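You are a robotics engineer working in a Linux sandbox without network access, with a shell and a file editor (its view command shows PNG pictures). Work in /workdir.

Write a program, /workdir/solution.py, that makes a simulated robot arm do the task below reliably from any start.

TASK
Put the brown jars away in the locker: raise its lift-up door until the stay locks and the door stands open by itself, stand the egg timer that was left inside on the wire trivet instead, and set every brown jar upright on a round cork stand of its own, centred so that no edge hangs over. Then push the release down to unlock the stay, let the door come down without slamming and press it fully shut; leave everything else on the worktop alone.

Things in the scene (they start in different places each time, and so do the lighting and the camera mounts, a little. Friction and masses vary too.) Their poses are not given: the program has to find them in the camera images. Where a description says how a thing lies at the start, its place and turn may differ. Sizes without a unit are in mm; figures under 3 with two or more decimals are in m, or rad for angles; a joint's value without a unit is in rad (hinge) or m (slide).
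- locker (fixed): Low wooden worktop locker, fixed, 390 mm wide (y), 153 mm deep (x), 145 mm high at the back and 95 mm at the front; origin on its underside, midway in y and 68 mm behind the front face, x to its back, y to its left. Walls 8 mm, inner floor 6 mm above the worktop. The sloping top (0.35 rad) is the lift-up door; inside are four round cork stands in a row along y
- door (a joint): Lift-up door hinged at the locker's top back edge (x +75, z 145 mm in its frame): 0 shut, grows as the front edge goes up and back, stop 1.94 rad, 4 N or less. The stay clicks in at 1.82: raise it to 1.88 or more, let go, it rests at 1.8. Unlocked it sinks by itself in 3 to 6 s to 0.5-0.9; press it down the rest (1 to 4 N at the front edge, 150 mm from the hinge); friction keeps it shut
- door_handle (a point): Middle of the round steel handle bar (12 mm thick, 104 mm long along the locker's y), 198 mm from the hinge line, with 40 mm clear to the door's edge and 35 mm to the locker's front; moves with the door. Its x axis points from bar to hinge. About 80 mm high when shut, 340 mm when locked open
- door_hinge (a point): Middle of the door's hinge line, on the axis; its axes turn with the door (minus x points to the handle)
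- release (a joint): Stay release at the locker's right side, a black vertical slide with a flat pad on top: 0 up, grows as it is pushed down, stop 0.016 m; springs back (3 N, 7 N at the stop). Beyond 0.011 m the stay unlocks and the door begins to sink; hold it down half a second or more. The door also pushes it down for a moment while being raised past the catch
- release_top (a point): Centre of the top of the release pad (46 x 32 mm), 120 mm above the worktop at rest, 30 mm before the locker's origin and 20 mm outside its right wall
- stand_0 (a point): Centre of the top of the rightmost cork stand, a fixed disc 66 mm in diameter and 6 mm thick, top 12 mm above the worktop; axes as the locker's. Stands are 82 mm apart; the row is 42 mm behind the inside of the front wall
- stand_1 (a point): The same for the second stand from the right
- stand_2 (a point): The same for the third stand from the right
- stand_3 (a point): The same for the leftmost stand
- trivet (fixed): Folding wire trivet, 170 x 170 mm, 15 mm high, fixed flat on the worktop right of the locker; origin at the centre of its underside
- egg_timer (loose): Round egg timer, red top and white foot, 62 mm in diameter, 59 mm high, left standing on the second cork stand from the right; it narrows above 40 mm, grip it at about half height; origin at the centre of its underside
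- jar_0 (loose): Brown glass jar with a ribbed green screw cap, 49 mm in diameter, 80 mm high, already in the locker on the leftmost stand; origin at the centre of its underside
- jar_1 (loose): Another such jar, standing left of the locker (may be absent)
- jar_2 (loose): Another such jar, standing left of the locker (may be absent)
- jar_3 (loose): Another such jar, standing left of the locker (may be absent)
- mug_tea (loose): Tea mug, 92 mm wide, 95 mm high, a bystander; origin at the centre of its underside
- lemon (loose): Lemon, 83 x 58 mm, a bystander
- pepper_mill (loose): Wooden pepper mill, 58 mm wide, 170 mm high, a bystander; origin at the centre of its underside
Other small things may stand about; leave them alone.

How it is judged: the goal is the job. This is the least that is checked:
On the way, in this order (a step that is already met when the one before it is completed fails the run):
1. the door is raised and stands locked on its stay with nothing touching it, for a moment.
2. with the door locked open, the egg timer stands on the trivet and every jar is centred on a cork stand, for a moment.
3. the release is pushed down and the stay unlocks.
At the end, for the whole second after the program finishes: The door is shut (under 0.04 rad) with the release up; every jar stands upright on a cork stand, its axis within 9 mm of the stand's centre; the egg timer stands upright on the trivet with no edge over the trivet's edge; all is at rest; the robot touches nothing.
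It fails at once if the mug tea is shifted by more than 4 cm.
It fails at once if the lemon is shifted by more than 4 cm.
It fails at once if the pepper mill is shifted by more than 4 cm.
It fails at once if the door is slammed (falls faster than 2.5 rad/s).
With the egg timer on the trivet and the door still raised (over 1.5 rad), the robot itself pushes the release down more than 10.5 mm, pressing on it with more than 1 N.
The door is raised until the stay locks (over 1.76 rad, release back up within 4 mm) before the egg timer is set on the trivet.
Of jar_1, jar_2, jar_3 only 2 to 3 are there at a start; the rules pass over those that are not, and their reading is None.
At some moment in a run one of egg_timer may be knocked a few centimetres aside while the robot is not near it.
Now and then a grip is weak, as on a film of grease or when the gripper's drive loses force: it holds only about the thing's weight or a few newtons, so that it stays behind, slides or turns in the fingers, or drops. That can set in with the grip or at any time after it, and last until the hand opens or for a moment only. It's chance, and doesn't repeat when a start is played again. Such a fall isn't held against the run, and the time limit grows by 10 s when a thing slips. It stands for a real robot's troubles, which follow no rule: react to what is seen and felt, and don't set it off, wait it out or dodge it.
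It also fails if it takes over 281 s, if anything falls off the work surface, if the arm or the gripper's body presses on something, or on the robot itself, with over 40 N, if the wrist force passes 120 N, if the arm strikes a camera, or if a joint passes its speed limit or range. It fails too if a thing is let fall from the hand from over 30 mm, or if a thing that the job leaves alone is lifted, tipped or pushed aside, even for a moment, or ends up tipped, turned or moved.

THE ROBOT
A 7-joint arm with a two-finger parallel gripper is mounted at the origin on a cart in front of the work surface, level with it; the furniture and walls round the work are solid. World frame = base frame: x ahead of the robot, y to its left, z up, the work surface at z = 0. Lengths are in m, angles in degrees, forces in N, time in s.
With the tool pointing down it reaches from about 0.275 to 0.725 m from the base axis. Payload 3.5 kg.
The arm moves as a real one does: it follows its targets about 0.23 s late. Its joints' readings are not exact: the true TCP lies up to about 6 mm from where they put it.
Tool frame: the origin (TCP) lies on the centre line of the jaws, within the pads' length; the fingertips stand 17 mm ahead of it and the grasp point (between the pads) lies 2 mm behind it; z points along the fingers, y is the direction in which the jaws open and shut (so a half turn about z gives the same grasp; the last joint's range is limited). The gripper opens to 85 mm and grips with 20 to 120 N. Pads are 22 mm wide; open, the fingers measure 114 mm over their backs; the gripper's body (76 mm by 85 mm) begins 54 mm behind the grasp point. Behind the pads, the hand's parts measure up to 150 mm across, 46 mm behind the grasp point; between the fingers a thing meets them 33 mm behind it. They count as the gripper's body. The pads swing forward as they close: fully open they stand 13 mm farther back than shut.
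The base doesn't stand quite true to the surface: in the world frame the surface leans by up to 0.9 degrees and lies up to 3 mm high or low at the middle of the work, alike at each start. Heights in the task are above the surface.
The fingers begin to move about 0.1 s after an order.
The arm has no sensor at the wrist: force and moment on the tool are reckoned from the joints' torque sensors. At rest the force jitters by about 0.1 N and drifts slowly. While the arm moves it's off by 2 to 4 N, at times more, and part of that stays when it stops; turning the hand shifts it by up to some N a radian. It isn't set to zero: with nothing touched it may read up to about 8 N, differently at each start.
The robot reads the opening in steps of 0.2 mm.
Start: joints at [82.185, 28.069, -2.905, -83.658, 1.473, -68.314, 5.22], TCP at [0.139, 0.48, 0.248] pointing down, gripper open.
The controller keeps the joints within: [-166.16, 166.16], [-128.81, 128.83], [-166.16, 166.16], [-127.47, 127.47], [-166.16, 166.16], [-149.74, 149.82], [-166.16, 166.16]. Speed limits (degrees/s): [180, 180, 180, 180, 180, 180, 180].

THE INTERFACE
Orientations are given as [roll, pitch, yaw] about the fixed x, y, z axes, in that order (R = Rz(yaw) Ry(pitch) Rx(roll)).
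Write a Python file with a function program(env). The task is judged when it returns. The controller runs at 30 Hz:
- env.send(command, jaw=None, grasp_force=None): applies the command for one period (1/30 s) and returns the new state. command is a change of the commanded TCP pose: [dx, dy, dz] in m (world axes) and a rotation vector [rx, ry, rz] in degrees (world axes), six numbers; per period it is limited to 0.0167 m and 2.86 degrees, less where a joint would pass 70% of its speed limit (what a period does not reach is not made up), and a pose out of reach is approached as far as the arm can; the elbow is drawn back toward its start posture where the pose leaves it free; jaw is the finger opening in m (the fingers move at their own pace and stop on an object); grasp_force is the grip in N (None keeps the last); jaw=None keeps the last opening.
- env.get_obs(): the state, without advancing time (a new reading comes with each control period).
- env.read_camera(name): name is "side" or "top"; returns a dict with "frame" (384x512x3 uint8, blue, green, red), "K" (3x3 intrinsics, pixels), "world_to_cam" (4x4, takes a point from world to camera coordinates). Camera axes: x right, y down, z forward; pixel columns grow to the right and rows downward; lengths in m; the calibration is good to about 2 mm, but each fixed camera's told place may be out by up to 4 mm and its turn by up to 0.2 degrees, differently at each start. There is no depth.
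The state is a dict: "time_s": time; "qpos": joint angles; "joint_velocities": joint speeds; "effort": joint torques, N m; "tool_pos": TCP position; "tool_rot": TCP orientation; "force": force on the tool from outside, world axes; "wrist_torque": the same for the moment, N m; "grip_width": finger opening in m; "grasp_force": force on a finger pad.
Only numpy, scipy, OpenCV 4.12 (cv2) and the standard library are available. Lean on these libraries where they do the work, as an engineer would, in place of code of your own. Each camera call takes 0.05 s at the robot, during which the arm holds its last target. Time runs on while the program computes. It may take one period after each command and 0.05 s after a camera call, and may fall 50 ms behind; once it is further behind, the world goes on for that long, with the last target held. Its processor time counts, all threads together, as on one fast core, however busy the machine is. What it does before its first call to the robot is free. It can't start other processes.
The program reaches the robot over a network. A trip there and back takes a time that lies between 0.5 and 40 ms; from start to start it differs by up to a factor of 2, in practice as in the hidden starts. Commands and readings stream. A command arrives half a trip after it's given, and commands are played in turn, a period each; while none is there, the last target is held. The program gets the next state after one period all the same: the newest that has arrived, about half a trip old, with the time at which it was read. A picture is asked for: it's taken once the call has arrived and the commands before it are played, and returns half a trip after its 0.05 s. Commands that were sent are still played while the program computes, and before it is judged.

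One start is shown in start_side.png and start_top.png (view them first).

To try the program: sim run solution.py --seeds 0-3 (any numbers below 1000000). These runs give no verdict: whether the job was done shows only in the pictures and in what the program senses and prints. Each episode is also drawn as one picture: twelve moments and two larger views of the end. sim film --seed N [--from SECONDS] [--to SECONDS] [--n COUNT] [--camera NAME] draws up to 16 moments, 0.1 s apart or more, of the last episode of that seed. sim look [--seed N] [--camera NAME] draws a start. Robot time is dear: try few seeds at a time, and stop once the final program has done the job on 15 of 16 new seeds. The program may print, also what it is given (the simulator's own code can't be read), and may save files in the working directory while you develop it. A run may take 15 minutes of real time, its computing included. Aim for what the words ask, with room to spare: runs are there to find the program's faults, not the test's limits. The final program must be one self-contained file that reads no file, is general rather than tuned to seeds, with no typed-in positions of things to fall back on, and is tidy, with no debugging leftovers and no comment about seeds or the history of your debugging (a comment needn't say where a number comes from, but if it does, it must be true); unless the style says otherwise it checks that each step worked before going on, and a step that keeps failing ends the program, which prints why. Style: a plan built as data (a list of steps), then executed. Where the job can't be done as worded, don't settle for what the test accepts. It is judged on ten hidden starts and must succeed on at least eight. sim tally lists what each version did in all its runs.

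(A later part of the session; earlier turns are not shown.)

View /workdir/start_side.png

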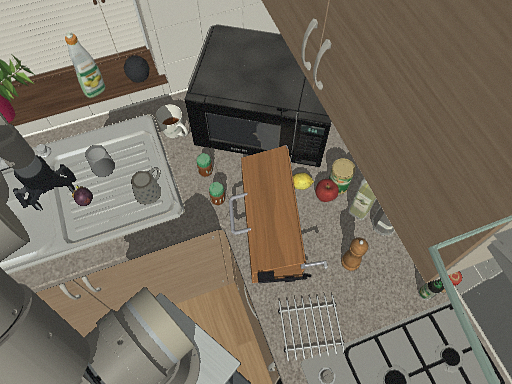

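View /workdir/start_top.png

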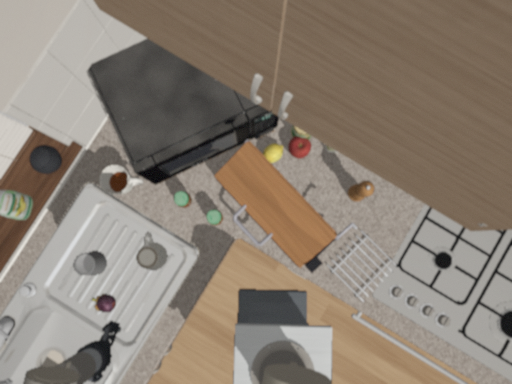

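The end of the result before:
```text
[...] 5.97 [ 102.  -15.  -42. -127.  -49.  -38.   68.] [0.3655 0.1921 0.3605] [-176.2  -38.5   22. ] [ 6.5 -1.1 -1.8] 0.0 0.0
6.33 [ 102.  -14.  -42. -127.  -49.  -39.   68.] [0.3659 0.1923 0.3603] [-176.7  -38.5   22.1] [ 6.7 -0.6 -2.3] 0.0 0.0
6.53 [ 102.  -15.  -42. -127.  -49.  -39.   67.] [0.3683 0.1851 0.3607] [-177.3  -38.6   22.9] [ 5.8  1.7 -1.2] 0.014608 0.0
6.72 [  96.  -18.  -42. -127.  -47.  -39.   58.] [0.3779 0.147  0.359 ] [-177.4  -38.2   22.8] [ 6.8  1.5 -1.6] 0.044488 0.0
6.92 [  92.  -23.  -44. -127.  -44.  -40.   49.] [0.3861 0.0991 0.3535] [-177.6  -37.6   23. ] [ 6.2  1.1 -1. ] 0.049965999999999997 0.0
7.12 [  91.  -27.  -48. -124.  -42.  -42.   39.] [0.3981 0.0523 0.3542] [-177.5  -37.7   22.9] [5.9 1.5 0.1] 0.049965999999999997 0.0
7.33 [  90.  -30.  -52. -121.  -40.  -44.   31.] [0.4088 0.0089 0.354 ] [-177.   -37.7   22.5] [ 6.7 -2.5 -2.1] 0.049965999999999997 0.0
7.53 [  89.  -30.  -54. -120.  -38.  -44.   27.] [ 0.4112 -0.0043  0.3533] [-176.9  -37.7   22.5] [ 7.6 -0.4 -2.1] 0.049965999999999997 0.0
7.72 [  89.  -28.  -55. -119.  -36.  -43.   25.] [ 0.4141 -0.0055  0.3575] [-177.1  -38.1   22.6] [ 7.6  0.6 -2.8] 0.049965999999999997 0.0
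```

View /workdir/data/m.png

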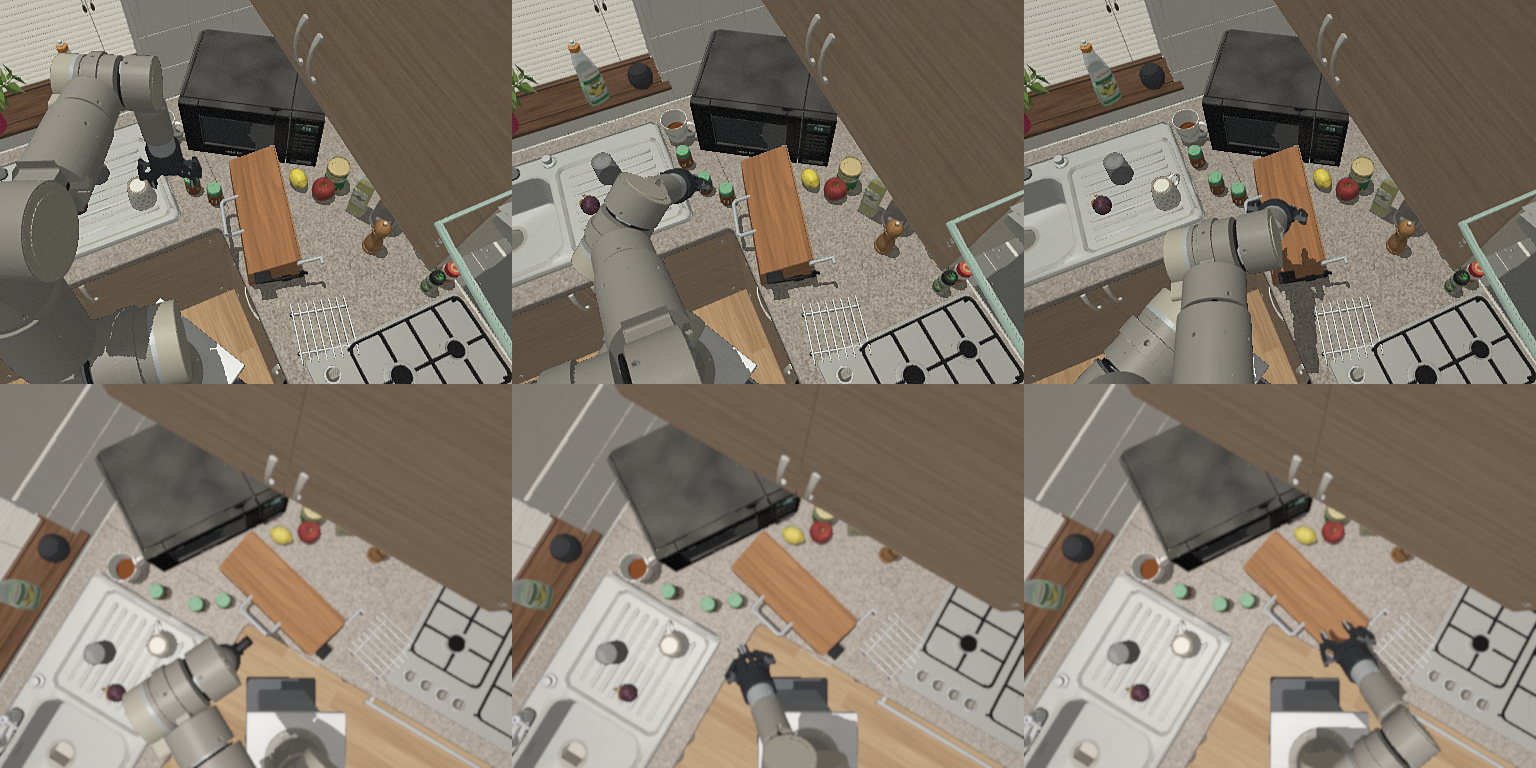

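```bash
cd /workdir; python3 - <<'E'
import pickle,cv2,numpy as np
d=pickle.load(open('data/g0.pkl','rb'))
for n in ('side','top'):
    a=cv2.resize(d[n]['frame'],None,fx=3,fy=3,interpolation=cv2.INTER_CUBIC)
    cv2.imwrite(f'data/{n}.png',a)
E
```

View /workdir/data/side.png

View /workdir/data/top.png

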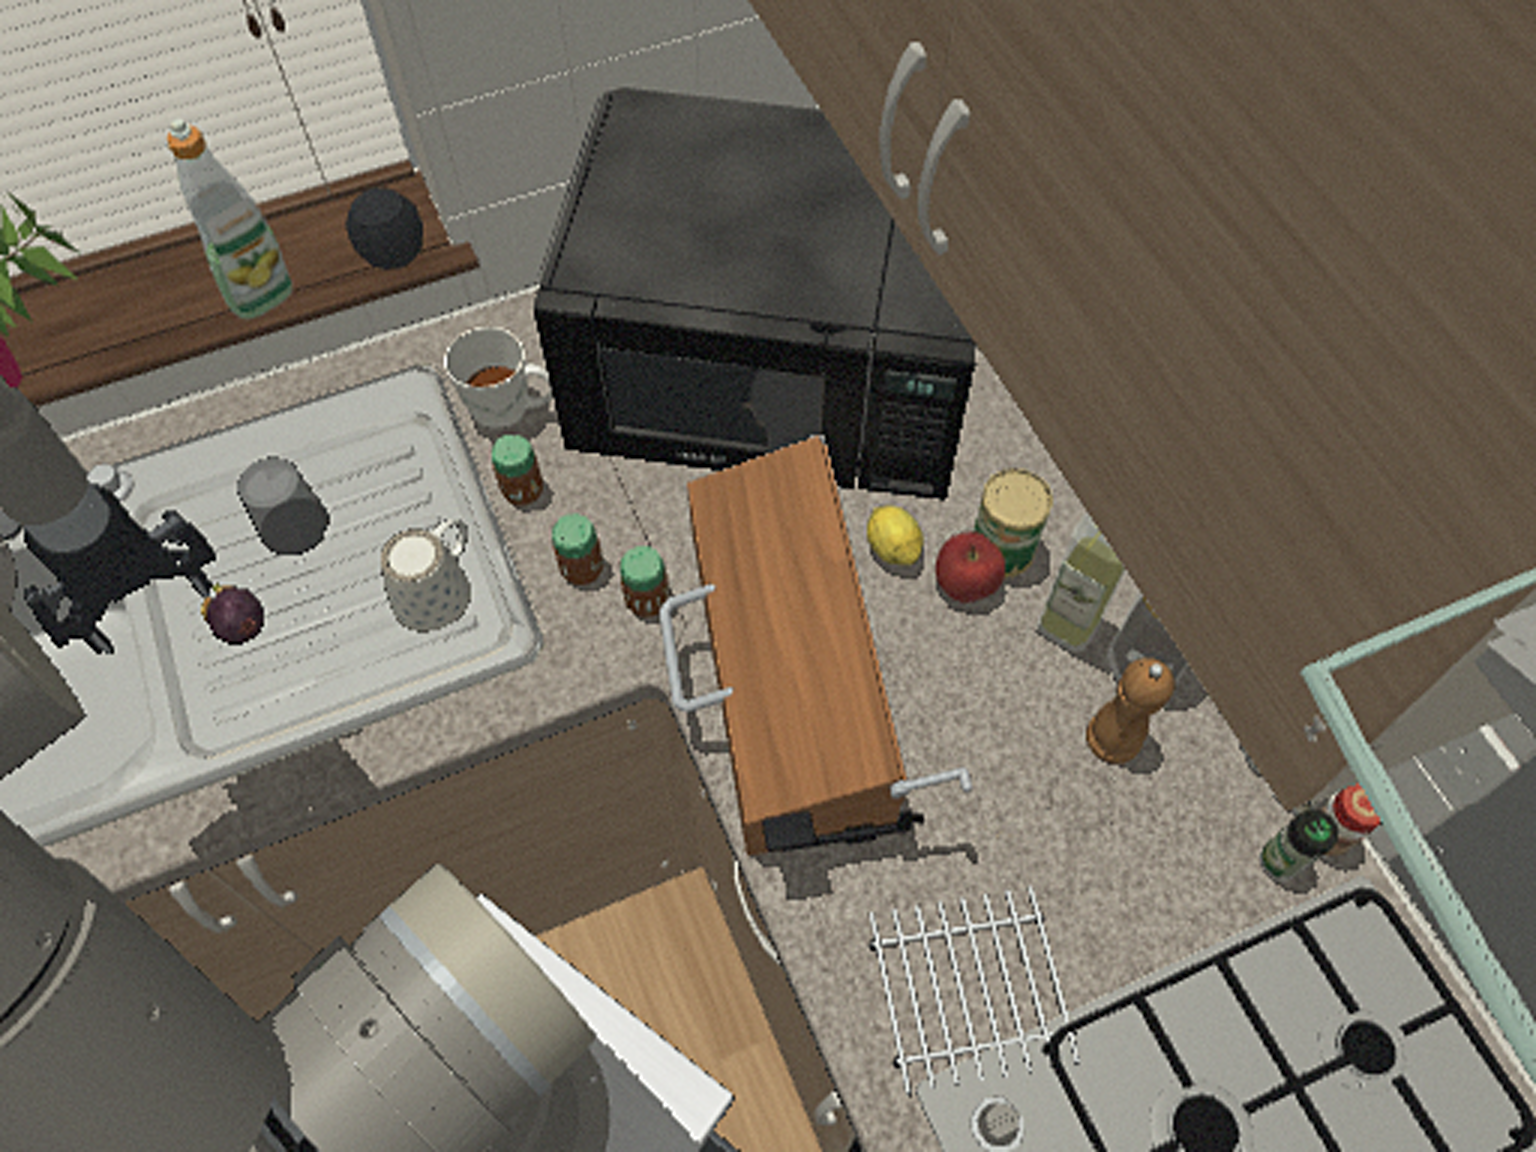

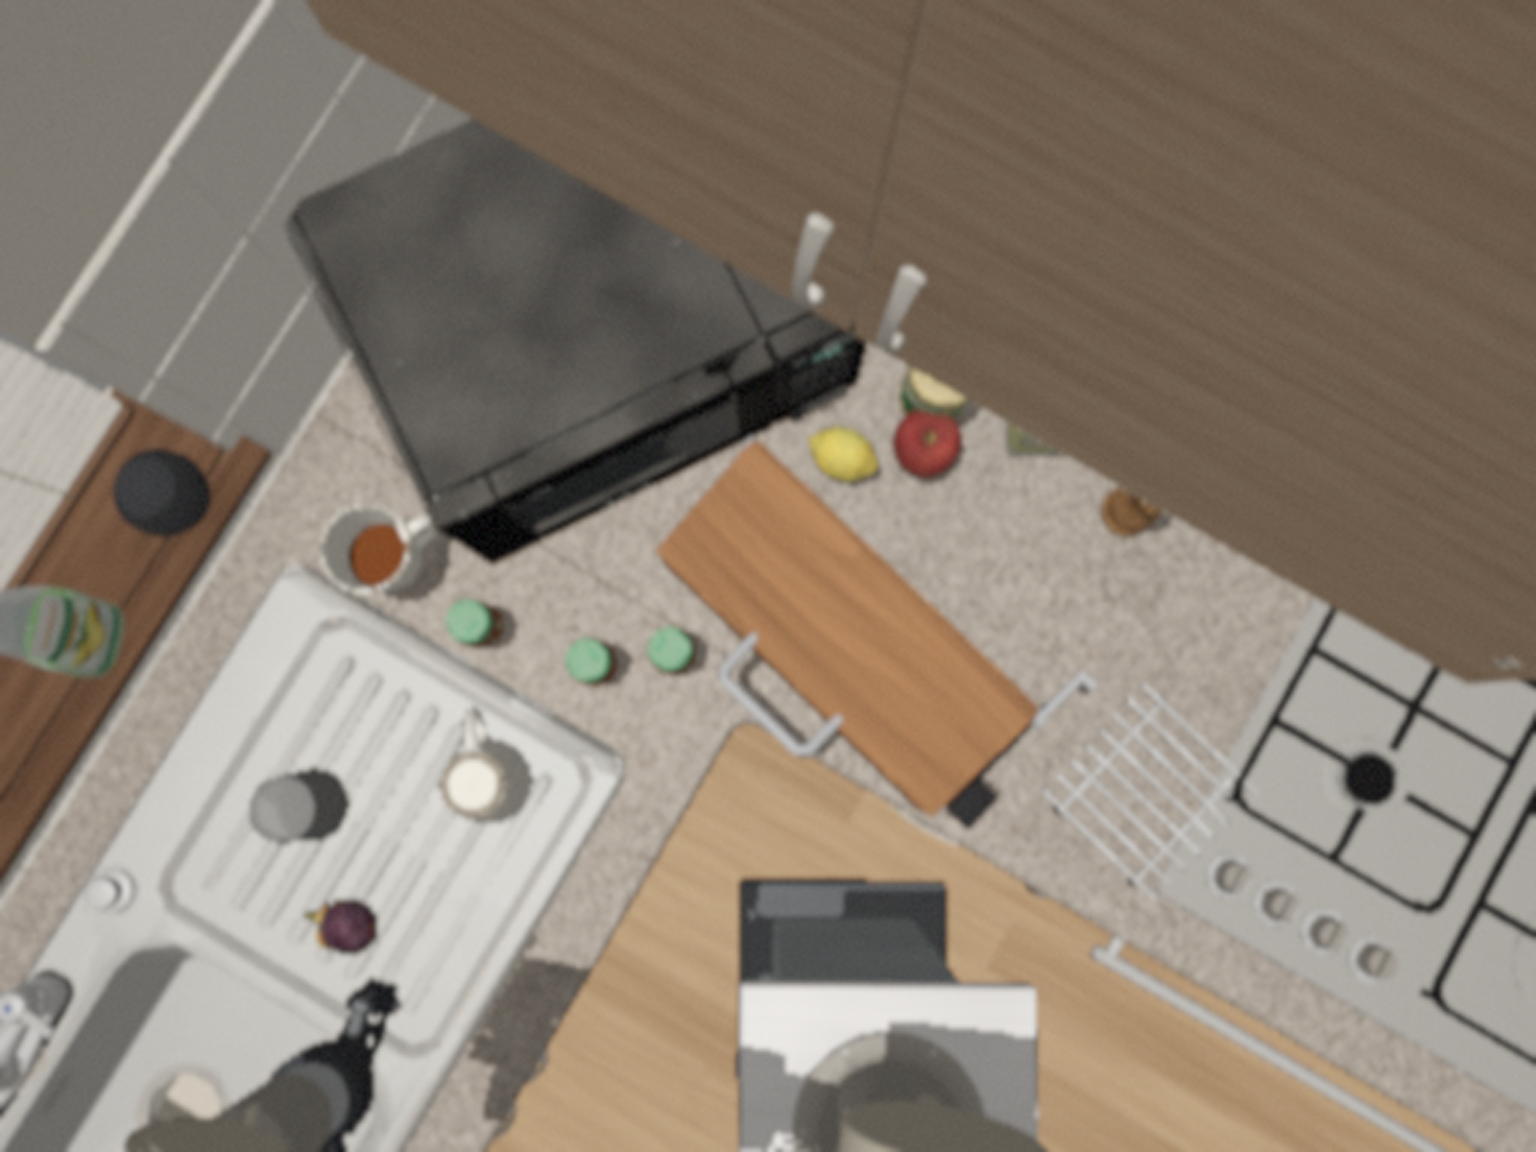

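```bash
cd /workdir; python3 - <<'E'
import pickle,cv2,numpy as np
np.set_printoptions(precision=4,suppress=True,linewidth=150)
d=pickle.load(open('data/g0.pkl','rb'))
Ps=[d[n]['K']@d[n]['world_to_cam'][:3] for n in('side','top')]
def tri(a,b):
    a=(np.array(a,float)-1)/3;b=(np.array(b,float)-1)/3
    X=cv2.triangulatePoints(Ps[0],Ps[1],a,b)[:,0];X/=X[3]
    e=[(P@X)[:2]/(P@X)[2]-u for P,u in zip(Ps,(a,b))]
    return X[:3],np.hstack(e)
for n,a,b in [('cupH1top',(916,50),(818,222)),('cupH1bot',(902,183),(815,293)),('cupH2top',(958,106),(910,273)),('cupH2bot',(940,240),(897,340)),('cupcorner',(1295,812),(1470,682)),
('mwTL',(537,310),(440,528)),('mwBL',(565,448),(494,560)),('mwTR',(975,360),(864,343)),
('doorFL',(688,484),(657,549)),('doorBL',(822,437),(755,441)),('doorBR',(903,778),(1037,711)),('doorFR',(745,822),(931,814)),
('hL',(667,608),(727,676)),('hR',(682,704),(806,750)),('pad',(787,829),(971,801)),('stay',(964,774),(1085,678)),
('triv1',(873,913),(1046,792)),('triv2',(1031,889),(1146,686)),('triv3',(908,1090),(1147,890)),('cap',(512,452),(468,621)),('cap',(573,532),(588,660)),('cap',(642,565),(669,649)),('mug',(486,358),(364,549)),('cup2',(414,552),(472,785)),('corner',(660,688),(735,728)),('pepper',(1156,670),(1195,490))]:
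    print(n,*tri(a,b))
E
```

```text
cupH1top [0.7414 0.1044 0.6294] [ 1.4464 -0.3655 -1.2408  1.1815]
cupH1bot [0.7391 0.1018 0.5059] [ 1.3298 -0.3235 -1.0928  1.0576]
cupH2top [0.7074 0.0464 0.6308] [ 1.6263 -0.4229 -1.3622  1.2877]
cupH2bot [0.7036 0.0421 0.5065] [ 1.4476 -0.3608 -1.1628  1.1183]
cupcorner [ 0.4599 -0.3944  0.4519] [ 0.8074 -0.2259 -0.5407  0.4829]
mwTL [0.6064 0.436  0.253 ] [ 0.8072 -0.1298 -0.6163  0.6768]
mwBL [0.6092 0.4409 0.0074] [ 1.6593 -0.2837 -1.2189  1.3471]
mwTR [0.7827 0.0384 0.2823] [-3.611   0.701   2.9405 -2.6328]
doorFL [0.6109 0.2515 0.0931] [ 1.208  -0.2285 -0.884   0.938 ]
doorBL [0.7136 0.1486 0.1493] [ 0.8959 -0.1905 -0.6793  0.6848]
doorBR [ 0.4442 -0.1323  0.1451] [ 0.7411 -0.1573 -0.4954  0.4979]
doorFR [ 0.3388 -0.0314  0.096 ] [ 1.4155 -0.2691 -0.9095  0.9748]
hL [0.4796 0.1775 0.0833] [ 1.0932 -0.1966 -0.7588  0.8166]
hR [0.4029 0.0958 0.0847] [ 1.386  -0.2535 -0.9253  1.0029]
pad [ 0.3527 -0.07    0.1104] [ 1.4364 -0.2836 -0.9244  0.9788]
stay [ 0.4759 -0.1769  0.1579] [ 0.9574 -0.2159 -0.6442  0.6374]
triv1 [ 0.3598 -0.1676  0.0151] [ 0.7769 -0.1568 -0.497   0.5085]
triv2 [ 0.4743 -0.2794  0.0106] [ 1.1729 -0.2742 -0.77    0.7543]
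triv3 [ 0.2513 -0.2847 -0.022 ] [ 1.0083 -0.2045 -0.6093  0.6257]
cap [0.5377 0.4511 0.0698] [ 0.8212 -0.1245 -0.5971  0.6658]
cap [0.4966 0.3236 0.0724] [ 0.9593 -0.1562 -0.6795  0.7481]
cap [0.5094 0.2384 0.0696] [ 0.708  -0.1217 -0.5004  0.5379]
mug [0.6127 0.558  0.0849] [ 0.4181 -0.0604 -0.3157  0.3515]
cup2 [0.3682 0.4364 0.0895] [ 0.2941 -0.0366 -0.2025  0.2328]
corner [ 0.4318  0.1667 -0.0195] [-0.9854  0.1499  0.6775 -0.7098]
pepper [ 0.6509 -0.2711  0.2033] [ 2.8858 -0.818  -2.0314  1.9345]
```

```bash
cd /workdir; cat > p1.py <<'E'
import pickle,cv2,numpy as np
T=[]
for k in (0,3,6,10):
    d=pickle.load(open(f'data/g{k}.pkl','rb'))
    row=[]
    for n in ('top','side'):
        f=cv2.GaussianBlur(d[n]['frame'].astype(np.float32),(0,0),0.7)+1
        b,g,r=cv2.split(f);s=b+g+r
        c=(r-b)/s; c2=(r-g)/s
        row+= [np.clip(c*600,0,255),np.clip(c2*900+40,0,255)]
        if n=='top': print(k,[ (round(float(c[y,x]),2),round(float(c2[y,x]),2)) for x,y in((280,205),(300,290),(230,300),(340,200))])
    T.append(np.hstack([r[60:384,60:460] for r in row]))
cv2.imwrite('data/m.png',np.vstack(T))
E
python3 p1.py
```

View /workdir/data/m.png

```text
0 [(0.21, 0.12), (0.14, 0.06), (0.13, 0.06), (0.04, 0.02)]
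3 [(0.2, 0.1), (0.12, 0.05), (0.11, 0.05), (0.04, 0.02)]
6 [(0.19, 0.1), (0.02, 0.02), (0.13, 0.06), (0.04, 0.02)]
10 [(0.21, 0.11), (0.01, 0.0), (0.13, 0.06), (0.05, 0.02)]
[ WARN:0@0.128] global loadsave.cpp:1063 imwrite_ Unsupported depth image for selected encoder is fallbacked to CV_8U.
```

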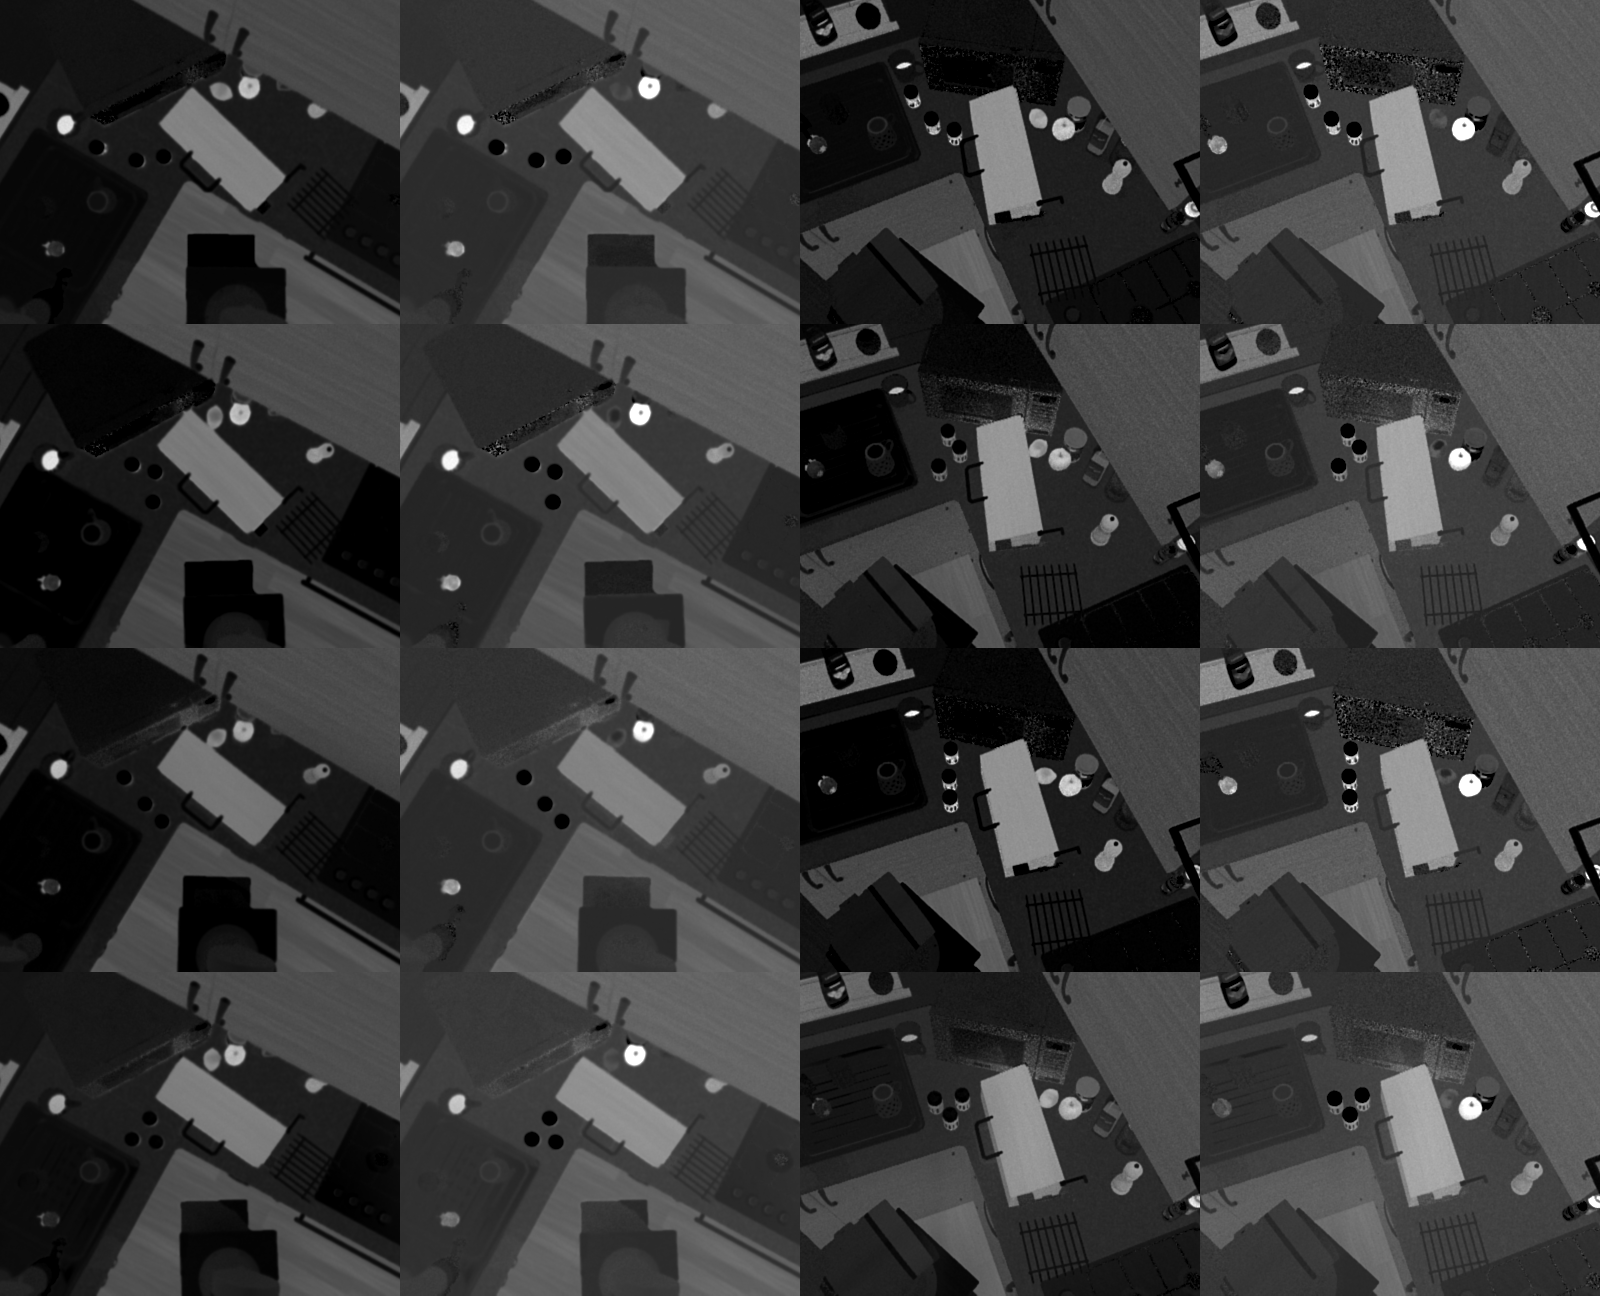

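```bash
cd /workdir; cat > per.py <<'E'
import numpy as np, cv2
from scipy.ndimage import map_coordinates
from scipy.optimize import least_squares
from scipy.spatial.transform import Rotation as Rot
class View:
    def __init__(s,shot):
        s.bgr=shot['frame'].astype(np.float32)
        s.P=shot['K']@shot['world_to_cam'][:3]
        s.eye=np.linalg.inv(shot['world_to_cam'])[:3,3]
        s.unp=np.linalg.inv(s.P[:,:3])
        b,g,r=cv2.split(cv2.GaussianBlur(s.bgr,(0,0),0.7))
        s.total=b+g+r
        s.rg=r-g
        s.red=s.rg/(s.total+30)
        s.warm=(r-b)/(s.total+30)
        s.green=(g-np.maximum(r,b))/(s.total+30)
    def px(s,p):
        h=np.asarray(p)@s.P[:,:3].T+s.P[:,3]; return h[...,:2]/h[...,2:]
    def ray(s,uv):
        uv=np.asarray(uv,float)
        return uv@s.unp[:,:2].T+s.unp[:,2]
    def at(s,uv,z):
        d=s.ray(uv); return s.eye+d*(z-s.eye[2])/d[...,2:]
    def sample(s,im,uv):
        return map_coordinates(im,[uv[...,1],uv[...,0]],order=1,mode='nearest')
def place(pose,p):
    return np.asarray(p)@Rot.from_euler('z',pose[2]).as_matrix().T+[pose[0],pose[1],0]
def quad(f=-0.068,b=0.079,w=0.195,zf=0.095,zb=0.148):
    return np.array([[f,-w,zf],[b,-w,zb],[b,w,zb],[f,w,zf]])
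def coarse(v):
    m=cv2.morphologyEx(((v.red>0.075)&(v.red<0.17)&(v.total>120)).astype(np.uint8),cv2.MORPH_OPEN,np.ones((7,7),np.uint8))
    best=None
    for c in cv2.findContours(m,cv2.RETR_EXTERNAL,cv2.CHAIN_APPROX_NONE)[0]:
        xy=v.at(c[:,0],0.12)[:,:2].astype(np.float32)
        ctr,(a,b),ang=cv2.minAreaRect(xy)
        if a>b:a,b,ang=b,a,ang+90
        cost=abs(a-.15)+abs(b-.39)
        if best is None or cost<best[0]:best=(cost,np.array(ctr),np.radians(ang))
    cost,c,yaw=best
    if c@[np.cos(yaw),np.sin(yaw)]<0:yaw+=np.pi
    return np.array([*c,(yaw+np.pi)%(2*np.pi)-np.pi]),cost
def edges(v,pose,Q,reach):
    uv=v.px(place(pose,Q)); out=[]
    s=np.arange(-reach,reach+.01,.25)
    for i in range(4):
        a,b=uv[i],uv[(i+1)%4]
        n=np.array([b[1]-a[1],a[0]-b[0]]);n/=np.linalg.norm(n)
        if n@(a-uv.mean(0))<0:n=-n
        pts=a+np.linspace(.1,.9,30)[:,None]*(b-a)
        g=pts[:,None]+s[:,None]*n
        drop=v.sample(v.rg,g-n)-v.sample(v.rg,g+n)
        w=np.maximum(drop-0.7*drop.max(1,keepdims=True),0)+1e-9
        out.append(pts+(w@s/w.sum(1))[:,None]*n)
    return out
def resid(v,pose,Q,E):
    uv=v.px(place(pose,Q));r=[]
    for i in range(4):
        a,b=uv[i],uv[(i+1)%4]
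        n=np.array([b[1]-a[1],a[0]-b[0]]);n/=np.linalg.norm(n)
        if n@(a-uv.mean(0))<0:n=-n
        r.append((E[i]-a)@n)
    return np.array(r)
def fit(v,pose,Q):
    for reach in (7,3):
        E=edges(v,pose,Q,reach)
        pose=least_squares(lambda p:resid(v,p,Q,E).ravel(),pose,loss='cauchy',f_scale=.7).x
    return pose,np.median(resid(v,pose,Q,E),1),np.std(resid(v,pose,Q,E),1)
if __name__=='__main__':
    import pickle
    np.set_printoptions(precision=2,suppress=True,linewidth=170)
    D=[]
    for k in range(14):
        d=pickle.load(open(f'data/g{k}.pkl','rb'))
        t,s=View(d['top']),View(d['side'])
        p,c=coarse(t)
        a=fit(t,p,quad());b=fit(s,a[0],quad())
        print(k,round(c,3),a[0]*[1000,1000,57.3],(b[0]-a[0])*[1000,1000,57.3],a[1],a[2],b[1],b[2]);D.append(b[0]-a[0])
    print(np.mean(D,0)*1000,np.std(D,0)*1000)
E
python3 per.py
```

```text
0 0.016 [526.76  61.29 -43.69] [-6.47  3.23  1.1 ] [2.05 0.36 0.27 1.25] [0.17 0.14 0.07 0.95] [0.37 0.69 0.78 0.76] [0.27 0.58 0.15 0.96]
1 0.02 [520.    66.41 -36.18] [ 5.72 -9.02  0.17] [1.39 1.39 0.34 0.36] [0.21 0.07 0.05 0.8 ] [0.21 0.35 1.5  0.3 ] [0.19 0.2  0.09 0.56]
2 0.016 [538.66  35.45 -45.08] [1.47 1.94 0.84] [1.5  0.49 0.35 0.93] [0.22 0.13 0.13 0.85] [0.3  0.7  1.22 0.52] [0.19 0.49 0.13 0.97]
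3 0.02 [534.96  46.09 -46.63] [ 3.92 -1.96  1.48] [1.26 0.71 0.42 0.78] [0.35 0.25 0.41 0.84] [0.27 0.51 1.22 0.62] [0.16 0.35 0.12 0.63]
4 0.016 [520.3   66.93 -35.46] [0.67 0.11 0.51] [1.32 0.56 0.39 0.63] [0.22 0.1  0.08 0.82] [0.17 0.61 1.8  0.41] [0.19 0.24 0.08 0.61]
5 0.022 [527.1   30.15 -45.55] [ 2.2  11.32  0.47] [0.27 0.38 2.34 1.7 ] [0.17 0.28 0.09 0.98] [0.2  0.66 1.55 0.13] [0.16 0.78 0.11 0.64]
6 0.019 [536.16  35.52 -37.36] [4.81 8.11 0.04] [0.23 0.27 2.   1.51] [0.14 0.15 0.06 0.75] [0.16 0.33 1.73 0.32] [0.21 0.2  0.08 0.59]
7 0.022 [535.82  65.09 -43.79] [-2.55  1.64  0.88] [1.8  0.48 0.29 0.85] [0.22 0.08 0.36 0.84] [0.28 0.69 1.31 0.69] [0.19 0.49 0.14 0.97]
8 0.022 [541.39  31.72 -36.3 ] [-5.75  7.14  0.43] [0.27 0.3  1.81 1.44] [0.13 0.23 0.07 0.89] [0.25 0.27 1.25 0.26] [0.13 0.17 0.07 0.43]
9 0.021 [526.86  69.04 -36.07] [ 1.46 -5.78  0.1 ] [1.79 0.59 0.28 0.8 ] [0.24 0.16 0.17 0.91] [0.21 0.44 1.36 0.29] [0.14 0.26 0.08 0.7 ]
10 0.022 [532.63  29.91 -36.54] [-0.04  0.55  0.41] [1.81 1.54 0.31 0.35] [0.23 0.09 0.11 0.79] [0.16 0.39 1.68 0.35] [0.17 0.19 0.04 0.74]
11 0.02 [515.64  39.65 -46.54] [13.16  7.72  1.08] [0.26 0.32 2.01 1.31] [0.16 0.17 0.15 0.91] [0.24 0.73 1.41 0.69] [0.27 0.54 0.17 0.97]
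12 0.02 [526.41  69.28 -44.81] [-2.53 -0.06  1.22] [1.62 0.43 0.38 1.01] [0.16 0.06 0.3  0.84] [0.32 0.69 1.32 0.59] [0.2  0.43 0.12 0.73]
13 0.021 [542.01  62.8  -43.36] [-5.85 -0.2   0.98] [2.07 0.4  0.24 1.12] [0.11 0.13 0.35 0.9 ] [0.25 0.84 1.4  0.72] [0.23 0.58 0.18 1.04]
[ 0.73  1.77 12.1 ] [5.13 5.32 7.59]
```

```bash
cd /workdir; cat > p2.py <<'E'
from per import *
import pickle
np.set_printoptions(precision=2,suppress=True,linewidth=170)
Q=quad(-.069,.085,.196,.098,.145)
D=[];T=[]
for k in range(14):
    d=pickle.load(open(f'data/g{k}.pkl','rb'))
    t,s=View(d['top']),View(d['side'])
    p,c=coarse(t)
    a=fit(t,p,Q);b=fit(s,a[0],Q)
    print(k,a[0]*[1000,1000,57.3],(b[0]-a[0])*[1000,1000,57.3],a[1],a[2],b[1],b[2]);D.append(b[0]-a[0])
    if k in(1,5,11):
      row=[]
      for v,p in((t,a[0]),(s,b[0])):
        c=v.px(place(p,[0,0,.1])).astype(int)-85
        im=cv2.resize(v.bgr[c[1]:c[1]+170,c[0]:c[0]+170],None,fx=4,fy=4,interpolation=cv2.INTER_CUBIC).clip(0,255).astype(np.uint8)
        f=lambda P:((v.px(place(p,P))-c)*4+1.5).round().astype(np.int32)
        cv2.polylines(im,[f(Q)],True,(255,0,0))
        cv2.polylines(im,[f([[-.111,-.052,.078],[-.111,.052,.078]])],True,(0,0,255))
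        cv2.polylines(im,[f([[-.053,-.231,.12],[-.053,-.199,.12],[-.007,-.199,.12],[-.007,-.231,.12]])],True,(0,255,255))
        row.append(im)
      T.append(np.vstack(row))
print(np.mean(D,0)*1000,np.std(D,0)*1000)
cv2.imwrite('data/m.png',np.hstack(T))
E
python3 p2.py
```

View /workdir/data/m.png

```text
0 [522.11  61.84 -43.8 ] [-3.17  4.9   0.38] [ 0.75 -0.22  0.84 -0.22] [0.21 0.13 0.15 0.61] [ 0.22 -0.22  0.58 -0.3 ] [0.37 0.19 0.35 0.69]
1 [518.25  65.57 -36.23] [ 6.33 -5.65  0.69] [ 0.52 -0.17  0.6  -0.21] [0.17 0.06 0.14 0.64] [ 0.26 -0.62  0.85 -0.63] [0.22 0.47 0.3  0.58]
2 [535.04  36.26 -45.01] [4.49 3.64 0.31] [ 0.57 -0.27  0.66 -0.33] [0.19 0.13 0.24 0.62] [ 0.4  -0.36  0.72 -0.39] [0.35 0.3  0.33 0.55]
3 [531.9   46.88 -46.21] [ 6.05 -0.07  0.88] [ 0.48 -0.31  0.59 -0.35] [0.25 0.14 0.45 0.51] [ 0.31 -0.46  0.76 -0.52] [0.25 0.29 0.28 0.56]
4 [517.28  67.28 -35.52] [2.68 2.25 0.75] [ 0.53 -0.35  0.63 -0.46] [0.22 0.08 0.16 0.59] [ 0.27 -0.4   1.18 -0.55] [0.29 0.38 0.34 0.52]
5 [525.07  34.48 -45.76] [4.8  8.76 0.61] [0.37 0.06 1.61 0.08] [0.21 0.27 0.11 0.51] [ 0.3  -0.9   1.04 -0.43] [0.3  0.74 0.31 0.52]
6 [533.77  39.38 -37.42] [6.2  6.94 0.47] [ 0.44 -0.1   1.17 -0.12] [0.11 0.14 0.17 0.66] [ 0.27 -0.68  1.01 -0.71] [0.29 0.41 0.29 0.53]
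7 [531.4   64.9  -43.84] [1.13 4.3  0.4 ] [ 0.43 -0.31  0.94 -0.4 ] [0.18 0.08 0.45 0.58] [ 0.29 -0.35  0.87 -0.41] [0.31 0.27 0.35 0.52]
8 [539.3   35.69 -36.46] [-5.04  5.65  1.22] [ 0.58 -0.12  0.85 -0.11] [0.14 0.19 0.12 0.63] [ 0.24 -0.69  0.59 -0.78] [0.15 0.51 0.21 0.61]
9 [523.33  69.   -36.3 ] [ 3.96 -3.4   0.81] [ 0.76 -0.29  0.66 -0.34] [0.27 0.11 0.27 0.61] [ 0.26 -0.55  0.63 -0.65] [0.19 0.53 0.31 0.68]
10 [530.98  28.5  -36.58] [0.59 4.43 0.84] [ 0.84 -0.05  0.66 -0.08] [0.21 0.08 0.15 0.66] [ 0.29 -0.54  0.98 -0.62] [0.22 0.43 0.27 0.53]
11 [514.22  43.67 -46.72] [13.9   6.29  0.56] [ 0.49 -0.19  1.1  -0.22] [0.16 0.12 0.12 0.63] [ 0.33 -0.29  1.   -0.35] [0.39 0.23 0.34 0.48]
12 [522.28  69.87 -44.74] [0.81 1.81 0.81] [ 0.47 -0.27  0.82 -0.34] [0.13 0.08 0.38 0.56] [ 0.34 -0.34  0.87 -0.47] [0.27 0.27 0.32 0.53]
13 [536.64  62.32 -43.51] [-1.19  2.78  0.36] [ 0.37 -0.24  1.12 -0.3 ] [0.11 0.09 0.45 0.61] [ 0.39 -0.27  1.01 -0.3 ] [0.37 0.22 0.3  0.48]
[ 2.97  3.04 11.33] [4.55 3.79 4.34]
```

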